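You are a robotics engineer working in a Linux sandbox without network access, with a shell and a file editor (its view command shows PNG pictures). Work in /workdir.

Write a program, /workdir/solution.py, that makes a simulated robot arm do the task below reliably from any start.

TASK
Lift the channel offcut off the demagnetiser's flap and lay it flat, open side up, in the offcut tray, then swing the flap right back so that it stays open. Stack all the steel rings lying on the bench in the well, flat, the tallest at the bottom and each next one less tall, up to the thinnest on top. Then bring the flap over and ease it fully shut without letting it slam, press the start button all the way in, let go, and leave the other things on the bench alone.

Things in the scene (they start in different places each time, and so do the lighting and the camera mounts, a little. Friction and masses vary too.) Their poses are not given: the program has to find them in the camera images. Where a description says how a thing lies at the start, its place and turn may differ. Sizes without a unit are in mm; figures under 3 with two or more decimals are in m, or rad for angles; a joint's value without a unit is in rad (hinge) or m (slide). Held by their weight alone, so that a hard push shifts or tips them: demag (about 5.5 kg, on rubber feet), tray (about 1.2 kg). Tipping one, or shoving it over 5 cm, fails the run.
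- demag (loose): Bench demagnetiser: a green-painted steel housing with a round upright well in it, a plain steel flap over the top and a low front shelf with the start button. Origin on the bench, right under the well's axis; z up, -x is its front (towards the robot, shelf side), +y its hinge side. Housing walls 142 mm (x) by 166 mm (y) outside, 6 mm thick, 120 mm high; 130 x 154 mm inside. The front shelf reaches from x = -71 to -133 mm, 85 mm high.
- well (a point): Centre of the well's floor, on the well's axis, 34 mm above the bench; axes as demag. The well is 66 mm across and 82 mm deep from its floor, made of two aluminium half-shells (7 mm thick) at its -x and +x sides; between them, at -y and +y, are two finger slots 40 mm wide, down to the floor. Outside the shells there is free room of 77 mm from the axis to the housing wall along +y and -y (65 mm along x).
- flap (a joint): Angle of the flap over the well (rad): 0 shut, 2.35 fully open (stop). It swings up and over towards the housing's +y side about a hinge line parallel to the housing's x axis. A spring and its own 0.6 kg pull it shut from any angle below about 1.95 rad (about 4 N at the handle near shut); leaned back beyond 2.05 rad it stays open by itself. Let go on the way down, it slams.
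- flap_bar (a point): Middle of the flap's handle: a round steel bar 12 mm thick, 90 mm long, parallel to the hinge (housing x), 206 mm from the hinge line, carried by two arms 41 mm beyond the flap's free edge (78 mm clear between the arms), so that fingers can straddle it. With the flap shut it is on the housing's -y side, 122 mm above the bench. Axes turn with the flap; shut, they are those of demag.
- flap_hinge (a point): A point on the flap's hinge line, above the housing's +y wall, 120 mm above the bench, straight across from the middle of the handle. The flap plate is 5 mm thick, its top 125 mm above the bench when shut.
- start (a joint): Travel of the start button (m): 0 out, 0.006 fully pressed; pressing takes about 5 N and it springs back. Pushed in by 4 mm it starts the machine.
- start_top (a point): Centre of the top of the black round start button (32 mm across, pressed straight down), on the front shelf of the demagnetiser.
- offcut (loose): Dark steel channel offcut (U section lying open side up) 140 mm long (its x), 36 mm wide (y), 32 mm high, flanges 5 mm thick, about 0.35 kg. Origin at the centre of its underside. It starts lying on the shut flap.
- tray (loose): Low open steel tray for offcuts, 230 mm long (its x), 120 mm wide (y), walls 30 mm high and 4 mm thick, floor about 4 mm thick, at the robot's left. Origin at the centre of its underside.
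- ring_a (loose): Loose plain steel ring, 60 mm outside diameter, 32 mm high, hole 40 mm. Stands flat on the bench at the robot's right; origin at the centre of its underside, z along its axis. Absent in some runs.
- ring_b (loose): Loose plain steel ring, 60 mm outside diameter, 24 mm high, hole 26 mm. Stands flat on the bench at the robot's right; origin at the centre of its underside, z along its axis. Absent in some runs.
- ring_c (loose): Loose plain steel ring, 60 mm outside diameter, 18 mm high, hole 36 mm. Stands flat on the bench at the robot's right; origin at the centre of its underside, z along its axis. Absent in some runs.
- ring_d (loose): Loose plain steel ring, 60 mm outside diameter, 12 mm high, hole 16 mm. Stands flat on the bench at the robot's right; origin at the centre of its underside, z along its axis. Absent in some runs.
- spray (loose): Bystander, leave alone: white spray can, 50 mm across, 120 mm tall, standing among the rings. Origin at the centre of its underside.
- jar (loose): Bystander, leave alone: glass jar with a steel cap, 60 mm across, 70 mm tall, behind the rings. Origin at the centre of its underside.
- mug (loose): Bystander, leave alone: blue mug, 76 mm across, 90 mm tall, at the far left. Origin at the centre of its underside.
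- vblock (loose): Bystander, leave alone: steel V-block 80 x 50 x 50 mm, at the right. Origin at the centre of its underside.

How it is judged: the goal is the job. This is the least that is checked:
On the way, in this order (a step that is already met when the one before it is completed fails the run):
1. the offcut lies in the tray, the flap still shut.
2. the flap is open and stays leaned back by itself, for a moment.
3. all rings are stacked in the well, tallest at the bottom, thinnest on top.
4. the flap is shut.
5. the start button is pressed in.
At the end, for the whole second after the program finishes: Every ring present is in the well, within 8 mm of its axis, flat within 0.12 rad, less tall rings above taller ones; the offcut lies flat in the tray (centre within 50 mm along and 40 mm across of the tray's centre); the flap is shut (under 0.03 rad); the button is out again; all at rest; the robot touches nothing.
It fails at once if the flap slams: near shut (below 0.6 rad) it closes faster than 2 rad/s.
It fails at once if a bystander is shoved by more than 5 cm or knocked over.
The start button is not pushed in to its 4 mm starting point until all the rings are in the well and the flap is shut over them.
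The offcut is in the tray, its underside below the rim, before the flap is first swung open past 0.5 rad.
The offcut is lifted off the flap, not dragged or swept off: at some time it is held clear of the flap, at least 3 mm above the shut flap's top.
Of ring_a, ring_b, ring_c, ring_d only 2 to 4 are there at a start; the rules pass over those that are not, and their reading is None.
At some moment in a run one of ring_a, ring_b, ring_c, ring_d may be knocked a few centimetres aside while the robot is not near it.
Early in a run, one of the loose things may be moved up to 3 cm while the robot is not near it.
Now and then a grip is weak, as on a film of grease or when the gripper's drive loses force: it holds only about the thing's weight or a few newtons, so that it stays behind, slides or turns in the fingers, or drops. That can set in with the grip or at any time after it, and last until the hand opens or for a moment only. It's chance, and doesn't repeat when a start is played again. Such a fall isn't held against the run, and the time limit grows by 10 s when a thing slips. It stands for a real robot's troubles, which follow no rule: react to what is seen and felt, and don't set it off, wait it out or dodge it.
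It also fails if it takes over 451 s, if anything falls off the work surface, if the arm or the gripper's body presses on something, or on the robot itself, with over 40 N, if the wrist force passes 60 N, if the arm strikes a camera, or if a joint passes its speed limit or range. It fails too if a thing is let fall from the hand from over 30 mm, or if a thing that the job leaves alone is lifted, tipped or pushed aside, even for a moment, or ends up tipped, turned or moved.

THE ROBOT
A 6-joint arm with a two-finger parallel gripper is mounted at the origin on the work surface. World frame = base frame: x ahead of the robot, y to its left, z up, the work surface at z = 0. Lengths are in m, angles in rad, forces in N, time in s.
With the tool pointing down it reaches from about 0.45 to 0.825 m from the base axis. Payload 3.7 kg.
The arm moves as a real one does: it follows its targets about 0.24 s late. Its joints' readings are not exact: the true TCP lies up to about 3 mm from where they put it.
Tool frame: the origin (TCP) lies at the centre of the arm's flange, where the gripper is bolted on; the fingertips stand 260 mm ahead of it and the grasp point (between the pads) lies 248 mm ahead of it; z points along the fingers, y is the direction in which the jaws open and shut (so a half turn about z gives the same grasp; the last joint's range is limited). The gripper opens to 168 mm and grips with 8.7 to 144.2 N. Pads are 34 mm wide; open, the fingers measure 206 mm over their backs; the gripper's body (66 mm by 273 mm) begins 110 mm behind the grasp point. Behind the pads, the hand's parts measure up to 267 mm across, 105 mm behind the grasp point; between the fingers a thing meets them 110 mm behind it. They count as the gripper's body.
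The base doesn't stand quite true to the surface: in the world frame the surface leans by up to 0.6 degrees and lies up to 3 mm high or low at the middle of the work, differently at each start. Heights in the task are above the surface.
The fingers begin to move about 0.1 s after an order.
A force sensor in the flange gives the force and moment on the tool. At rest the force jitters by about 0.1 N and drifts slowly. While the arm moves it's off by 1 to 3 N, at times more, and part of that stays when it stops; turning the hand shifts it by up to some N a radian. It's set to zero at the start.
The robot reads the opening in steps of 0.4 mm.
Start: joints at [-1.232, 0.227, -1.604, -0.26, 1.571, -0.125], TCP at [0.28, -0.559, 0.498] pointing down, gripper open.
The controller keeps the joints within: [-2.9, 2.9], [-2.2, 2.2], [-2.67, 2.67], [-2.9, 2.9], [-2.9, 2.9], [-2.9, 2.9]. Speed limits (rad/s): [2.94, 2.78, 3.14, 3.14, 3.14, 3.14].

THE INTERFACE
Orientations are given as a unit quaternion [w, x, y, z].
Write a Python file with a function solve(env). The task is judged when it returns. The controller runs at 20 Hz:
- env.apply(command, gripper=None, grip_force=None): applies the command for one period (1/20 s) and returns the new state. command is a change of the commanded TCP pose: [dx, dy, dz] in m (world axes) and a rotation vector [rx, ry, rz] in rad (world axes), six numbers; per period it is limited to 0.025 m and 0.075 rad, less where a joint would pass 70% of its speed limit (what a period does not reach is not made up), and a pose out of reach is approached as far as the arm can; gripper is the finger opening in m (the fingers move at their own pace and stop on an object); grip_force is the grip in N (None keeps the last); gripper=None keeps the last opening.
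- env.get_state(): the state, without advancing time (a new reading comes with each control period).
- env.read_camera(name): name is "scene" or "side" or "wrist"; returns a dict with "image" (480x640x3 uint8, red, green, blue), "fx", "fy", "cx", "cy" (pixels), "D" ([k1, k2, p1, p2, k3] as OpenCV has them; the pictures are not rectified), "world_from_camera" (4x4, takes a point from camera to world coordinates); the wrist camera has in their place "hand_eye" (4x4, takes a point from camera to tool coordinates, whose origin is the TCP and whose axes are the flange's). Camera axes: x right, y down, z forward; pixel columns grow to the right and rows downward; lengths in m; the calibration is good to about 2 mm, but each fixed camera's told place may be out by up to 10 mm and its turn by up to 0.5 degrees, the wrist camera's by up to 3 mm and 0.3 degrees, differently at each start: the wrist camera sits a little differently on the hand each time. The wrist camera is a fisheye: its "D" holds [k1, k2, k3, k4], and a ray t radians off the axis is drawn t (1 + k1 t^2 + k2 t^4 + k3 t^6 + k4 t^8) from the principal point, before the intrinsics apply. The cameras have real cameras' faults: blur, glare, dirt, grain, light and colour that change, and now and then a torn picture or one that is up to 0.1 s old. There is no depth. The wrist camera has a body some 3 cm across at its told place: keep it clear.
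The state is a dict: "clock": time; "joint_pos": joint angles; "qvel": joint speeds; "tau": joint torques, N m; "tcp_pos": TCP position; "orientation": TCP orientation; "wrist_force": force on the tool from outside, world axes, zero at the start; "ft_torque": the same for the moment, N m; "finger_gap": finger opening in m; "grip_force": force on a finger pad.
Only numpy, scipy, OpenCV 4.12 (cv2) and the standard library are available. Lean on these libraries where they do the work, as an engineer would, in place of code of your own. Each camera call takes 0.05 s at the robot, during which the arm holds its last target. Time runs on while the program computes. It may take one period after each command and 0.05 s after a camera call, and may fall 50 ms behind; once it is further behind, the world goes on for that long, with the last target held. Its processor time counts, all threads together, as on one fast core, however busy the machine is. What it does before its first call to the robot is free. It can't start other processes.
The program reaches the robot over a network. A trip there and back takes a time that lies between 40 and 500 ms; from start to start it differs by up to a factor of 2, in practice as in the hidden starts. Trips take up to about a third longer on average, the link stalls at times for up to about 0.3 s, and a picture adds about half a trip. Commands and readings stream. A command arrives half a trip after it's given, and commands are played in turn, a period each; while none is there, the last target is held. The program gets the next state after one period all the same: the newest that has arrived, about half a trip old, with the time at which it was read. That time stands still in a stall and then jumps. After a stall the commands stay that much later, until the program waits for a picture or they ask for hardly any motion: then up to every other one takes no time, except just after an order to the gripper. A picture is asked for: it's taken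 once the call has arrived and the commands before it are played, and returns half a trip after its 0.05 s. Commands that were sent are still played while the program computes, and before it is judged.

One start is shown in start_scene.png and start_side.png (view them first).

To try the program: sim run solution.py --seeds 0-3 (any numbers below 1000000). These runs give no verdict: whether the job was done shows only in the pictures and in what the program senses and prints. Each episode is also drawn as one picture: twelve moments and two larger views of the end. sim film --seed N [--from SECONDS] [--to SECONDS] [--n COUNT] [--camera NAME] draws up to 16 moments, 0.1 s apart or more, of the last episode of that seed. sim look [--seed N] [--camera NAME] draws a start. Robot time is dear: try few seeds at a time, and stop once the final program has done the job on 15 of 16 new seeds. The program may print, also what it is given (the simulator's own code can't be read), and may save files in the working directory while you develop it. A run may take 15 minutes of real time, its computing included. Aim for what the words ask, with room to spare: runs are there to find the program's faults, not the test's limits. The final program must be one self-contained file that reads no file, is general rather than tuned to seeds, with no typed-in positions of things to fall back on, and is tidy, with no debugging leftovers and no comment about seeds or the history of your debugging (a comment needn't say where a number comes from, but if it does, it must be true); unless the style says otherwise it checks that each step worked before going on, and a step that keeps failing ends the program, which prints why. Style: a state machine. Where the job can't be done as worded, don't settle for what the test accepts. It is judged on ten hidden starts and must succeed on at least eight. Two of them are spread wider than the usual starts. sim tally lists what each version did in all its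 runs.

View /workdir/start_scene.png

View /workdir/start_side.png

```bash
cd /workdir; ls -la; sim --help; sim run --help; sim film --help; sim look --help; nproc; python3 -V; python3 -c "import scipy,numpy,cv2;print(scipy.__version__,numpy.__version__,cv2.__version__)"
```

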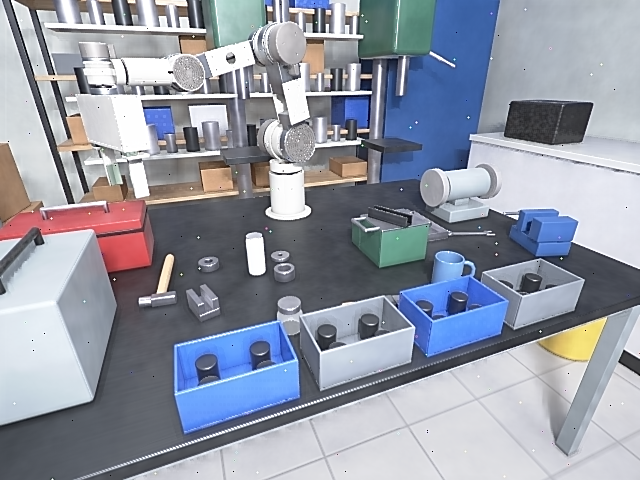

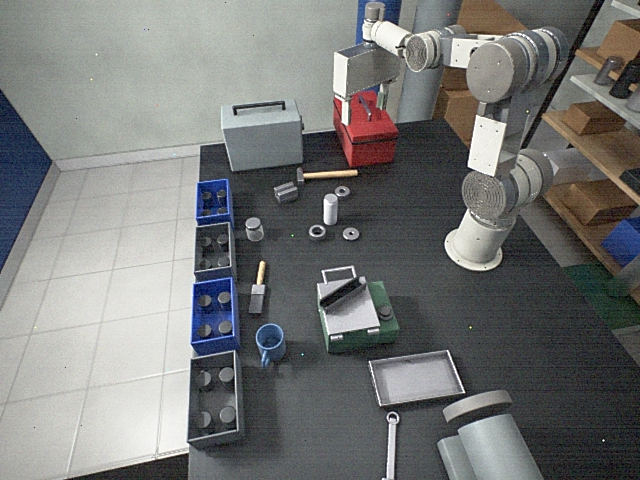

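```text
total 976
drwxr-xr-x  3 agent agent   4096 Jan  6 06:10 .
drwxr-xr-x 23 root  root    4096 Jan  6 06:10 ..
drwxr-xr-x  2 agent agent   4096 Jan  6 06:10 pics
-rw-r--r--  1 agent agent 410473 Jan  1  1970 start_scene.png
-rw-r--r--  1 agent agent 572191 Jan  1  1970 start_side.png
usage: sim [-h] {run,look,film,tally} ...

positional arguments:
  {run,look,film,tally}

options:
  -h, --help            show this help message and exit
usage: sim run [-h] [--seeds SEEDS] [--film] program

positional arguments:
  program

options:
  -h, --help     show this help message and exit
  --seeds SEEDS
  --film
usage: sim film [-h] [--seed SEED] [--from START] [--to STOP] [--n N]
                [--camera CAMERA]

options:
  -h, --help       show this help message and exit
  --seed SEED
  --from START
  --to STOP
  --n N
  --camera CAMERA
usage: sim look [-h] [--seed SEED] [--camera CAMERA]

options:
  -h, --help       show this help message and exit
  --seed SEED
  --camera CAMERA
4
Python 3.13.15
1.16.1 2.3.5 4.12.0
```

```bash
cd /workdir; for s in 1 2 3 4 5 6; do sim look --seed $s; done; sim look --seed 1 --camera wrist; ls pics; sim tally
```

```text
picture: /workdir/pics/look_1.png
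picture: /workdir/pics/look_2.png
picture: /workdir/pics/look_3.png
picture: /workdir/pics/look_4.png
picture: /workdir/pics/look_5.png
picture: /workdir/pics/look_6.png
picture: /workdir/pics/look_7.png
look_1.png
look_2.png
look_3.png
look_4.png
look_5.png
look_6.png
look_7.png
no runs yet
```

```bash
cd /workdir; python3 -c "
import cv2,numpy as np
ims=[cv2.imread(f'pics/look_{i}.png') for i in range(1,8)]
print([i.shape for i in ims])
cv2.imwrite('pics/m.png',np.vstack([np.hstack(ims[0:3]),np.hstack(ims[3:6])]))
"
```

View /workdir/pics/m.png

View /workdir/pics/look_7.png

```text
[(480, 640, 3), (480, 640, 3), (480, 640, 3), (480, 640, 3), (480, 640, 3), (480, 640, 3), (480, 640, 3)]
```

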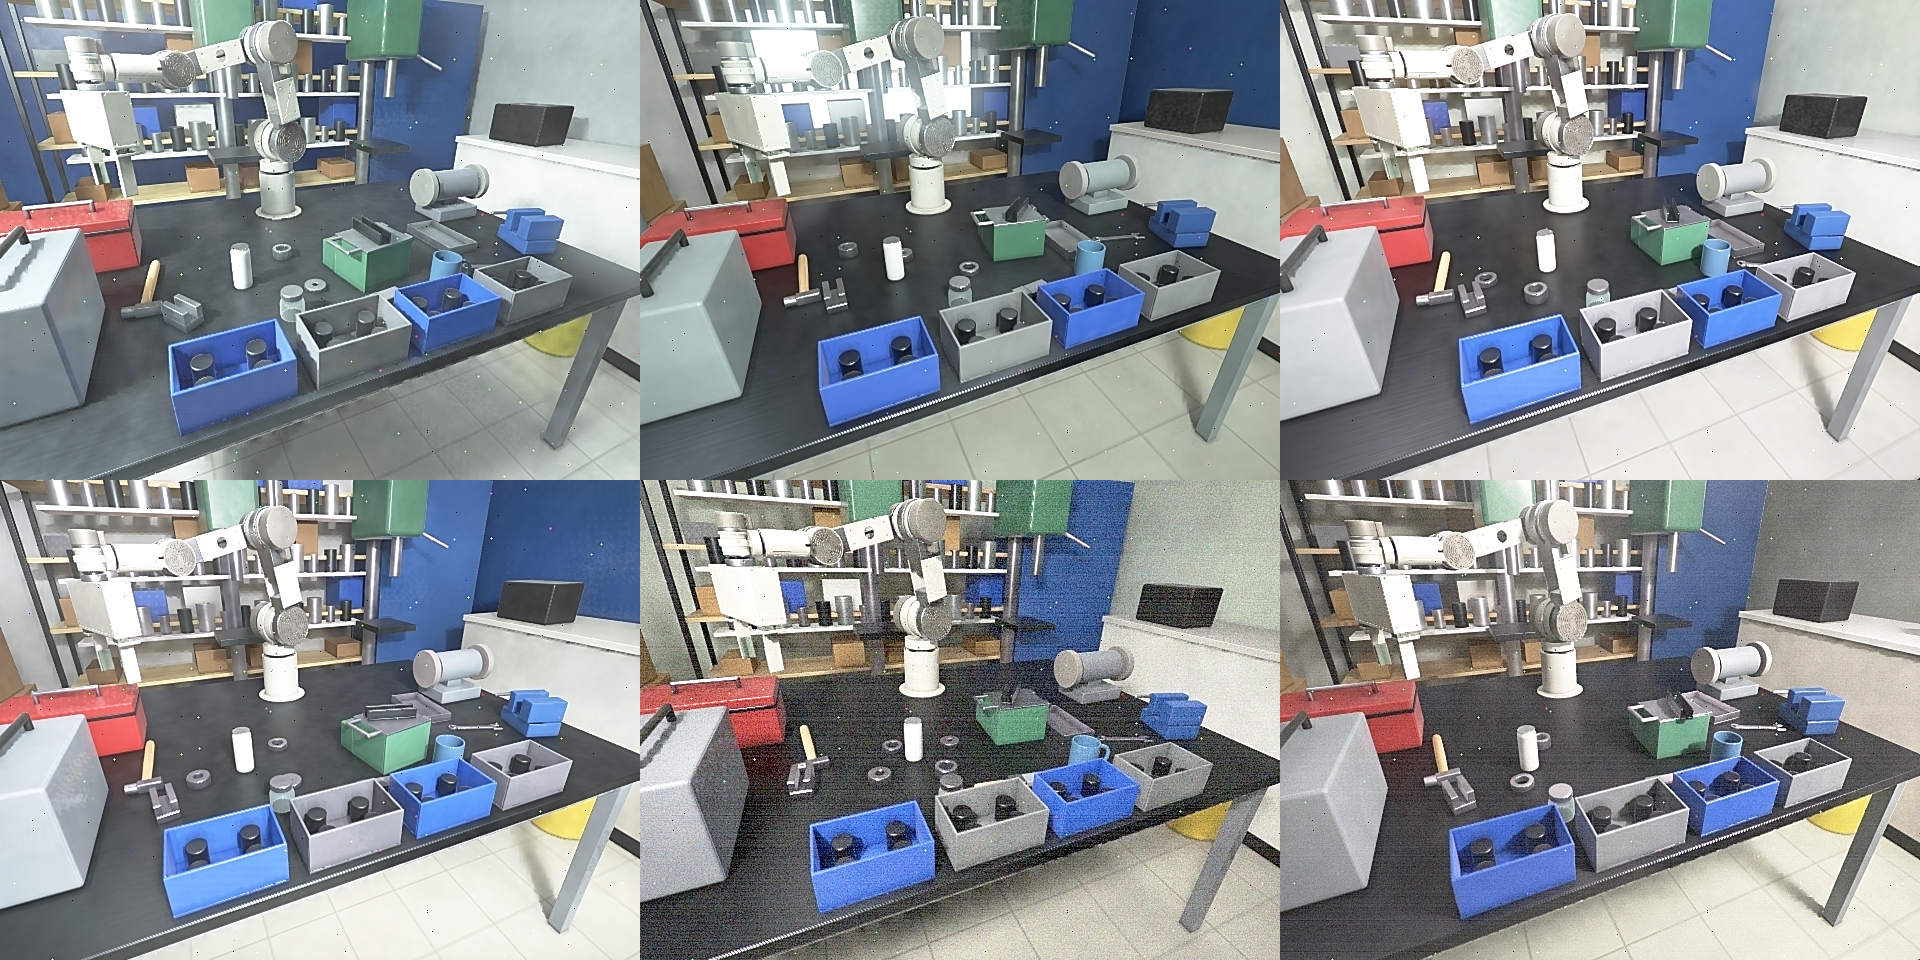

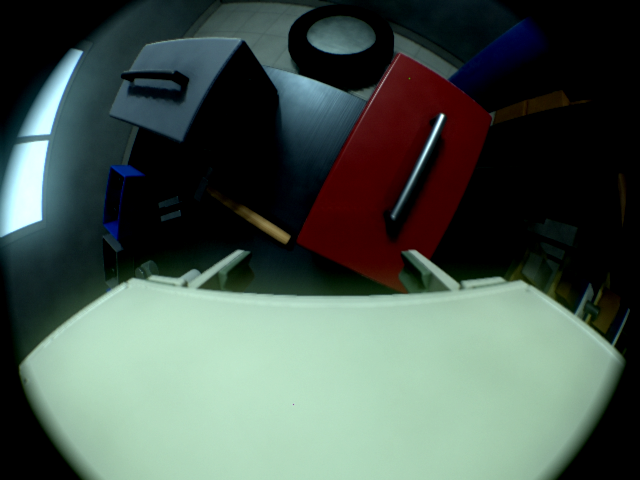

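```bash
cd /workdir; mkdir -p dev data; cat > dev/p0.py <<'E'
import numpy as np, pickle
np.set_printoptions(precision=4,suppress=True)
def solve(env):
    print(env.get_state())
    for n in ['scene','side','wrist']:
        c=env.read_camera(n)
        print(n,{k:v for k,v in c.items() if k!='image'}, env.get_state()['clock'])
    for i in range(30):
        s=env.apply([0,0,0.005 if i<10 else 0,0,0,0],gripper=0.05)
        print(round(s['clock'],3),s['tcp_pos'],s['finger_gap'],s['wrist_force'],s['grip_force'])
E
time sim run dev/p0.py --seeds 1
```

```text
seed 1: ran (4.43 s)
  peaks (forces smoothed over 0.04 s; joint_speed as a share of its limit): {'wrist_N': 1.35, 'joint_speed': 0.09}
  printed:
    {'clock': 0.0, 'joint_pos': array([-1.2321,  0.2266, -1.605 , -0.2596,  1.5708, -0.1251]), 'qvel': array([-0.0003,  0.0001, -0.0009,  0.0007,  0.0015,  0.0013]), 'tau': array([  0.3491, -49.7496,  33.6383,  -8.7802,   0.0258,   0.0077]), 'tcp_pos': array([ 0.2796, -0.5589,  0.4979]), 'orientation': array([-0.0004,  0.8507, -0.5257, -0.0005]), 'wrist_force': array([0., 0., 0.]), 'ft_torque': array([0.0132, 0.0088, 0.005 ]), 'grip_force': 0.0, 'finger_gap': 0.168021}
    scene {'fx': 348.66666666666663, 'fy': 348.66666666666663, 'cx': 319.8333333333333, 'cy': 239.83333333333334, 'D': array([0., 0., 0., 0., 0.]), 'world_from_camera': array([[ 0.394 ,  0.3762, -0.8386,  1.4068],
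           [ 0.9191, -0.1544,  0.3625, -0.4089],
           [ 0.0069, -0.9136, -0.4066,  0.5072],
           [ 0.    ,  0.    ,  0.    ,  1.    ]])} 0.325
    side {'fx': 349.56, 'fy': 349.56, 'cx': 319.68666666666667, 'cy': 246.68666666666664, 'D': array([0., 0., 0., 0., 0.]), 'world_from_camera': array([[-0.9744,  0.1746, -0.1418,  0.7058],
           [ 0.2248,  0.7433, -0.63  ,  0.6835],
           [-0.0046, -0.6458, -0.7635,  0.9761],
           [ 0.    ,  0.    ,  0.    ,  1.    ]])} 0.85
    wrist {'fx': 213.9, 'fy': 214.26, 'cx': 334.35, 'cy': 239.85, 'D': array([-0.0184, -0.0068,  0.0014, -0.0001]), 'hand_eye': array([[-0.0003, -0.9701, -0.2428,  0.0824],
           [ 1.    , -0.0003,  0.0001,  0.0088],
           [-0.0001, -0.2428,  0.9701,  0.0405],
           [ 0.    ,  0.    ,  0.    ,  1.    ]])} 1.275
    1.375 [ 0.2796 -0.5588  0.4979] 0.168021 [-0.1158  0.1507  0.0386] 0.0
    1.425 [ 0.2796 -0.5589  0.4979] 0.168021 [0.0253 0.0485 0.0506] 0.0
    1.467 [ 0.2796 -0.5589  0.4979] 0.168021 [0.0884 0.1506 0.0663] 0.0
    1.5 [ 0.2796 -0.5589  0.4978] 0.168021 [-0.0336 -0.2035 -0.1093] 0.0
    1.575 [ 0.2796 -0.5589  0.4979] 0.168021 [ 0.1152  0.0475 -0.0846] 0.0
    1.625 [ 0.2796 -0.5589  0.4979] 0.168021 [-0.0652 -0.0143  0.1584] 0.0
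    1.667 [ 0.2796 -0.5588  0.4979] 0.168021 [ 0.0873 -0.0048  0.0736] 0.0
    1.717 [ 0.2796 -0.5588  0.4979] 0.16763999999999998 [ 0.0115 -0.2361 -0.3369] 0.0
    1.767 [ 0.2795 -0.5588  0.4985] 0.16383 [-0.2428  0.2236 -1.4088] 0.0
    1.8 [ 0.2796 -0.5588  0.4995] 0.159639 [-0.5258  0.585  -1.2925] 0.0
    1.85 [ 0.2796 -0.5589  0.5024] 0.1524 [ 0.21    0.5761 -0.5648] 0.0
    1.908 [ 0.2796 -0.559   0.507 ] 0.143637 [ 0.7144  0.2749 -0.2998] 0.0
    1.958 [ 0.2796 -0.5591  0.5117] 0.135636 [ 0.2298  0.2465 -0.7307] 0.0
    1.983 [ 0.2796 -0.5591  0.5141] 0.131826 [-0.0692  0.2717 -0.1736] 0.0
    2.033 [ 0.2796 -0.5591  0.5191] 0.124206 [ 0.3571  0.7455 -0.5079] 0.0
    2.125 [ 0.2796 -0.5591  0.5279] 0.10972799999999999 [-0.1676  0.6928 -0.3855] 0.0
    2.167 [ 0.2796 -0.5591  0.5319] 0.103251 [ 0.3872  0.7951 -1.3089] 0.0
    2.208 [ 0.2797 -0.5591  0.5359] 0.096774 [ 0.9164  1.0215 -0.4626] 0.0
    2.25 [ 0.2796 -0.5591  0.5394] 0.090297 [1.144  0.736  0.2286] 0.0
    2.3 [ 0.2797 -0.5591  0.5428] 0.082677 [0.6377 0.6834 0.7468] 0.0
    2.35 [ 0.2797 -0.559   0.5449] 0.07467599999999999 [0.2989 0.4565 0.4143] 0.0
    2.417 [ 0.2796 -0.559   0.5462] 0.064389 [0.1952 0.3816 0.0163] 0.0
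    2.475 [ 0.2796 -0.559   0.5467] 0.055626 [ 0.1839  0.3332 -0.5671] 0.0
    2.525 [ 0.2796 -0.559   0.5469] 0.051816 [-0.0123  0.6135 -0.5564] 0.0
    2.575 [ 0.2796 -0.559   0.5472] 0.050672999999999996 [ 0.0251  0.5905 -0.6264] 0.0
    2.617 [ 0.2796 -0.5591  0.5474] 0.050291999999999996 [ 0.1404  0.5069 -0.4615] 0.0
    2.625 [ 0.2796 -0.5591  0.5474] 0.050291999999999996 [-0.0769  0.6366 -0.7423] 0.0
    2.675 [ 0.2796 -0.559   0.5476] 0.049911 [ 0.1749  0.3751 -0.6963] 0.0
    2.708 [ 0.2796 -0.559   0.5477] 0.049911 [-0.0427  0.3219 -0.4372] 0.0
    2.758 [ 0.2796 -0.559   0.5479] 0.049911 [-0.1908  0.3657 -0.5217] 0.0
seed 1 drawn, picture: /workdir/pics/film_1_1.png
1 run

real	0m18.296s
user	0m0.061s
sys	0m0.025s
```

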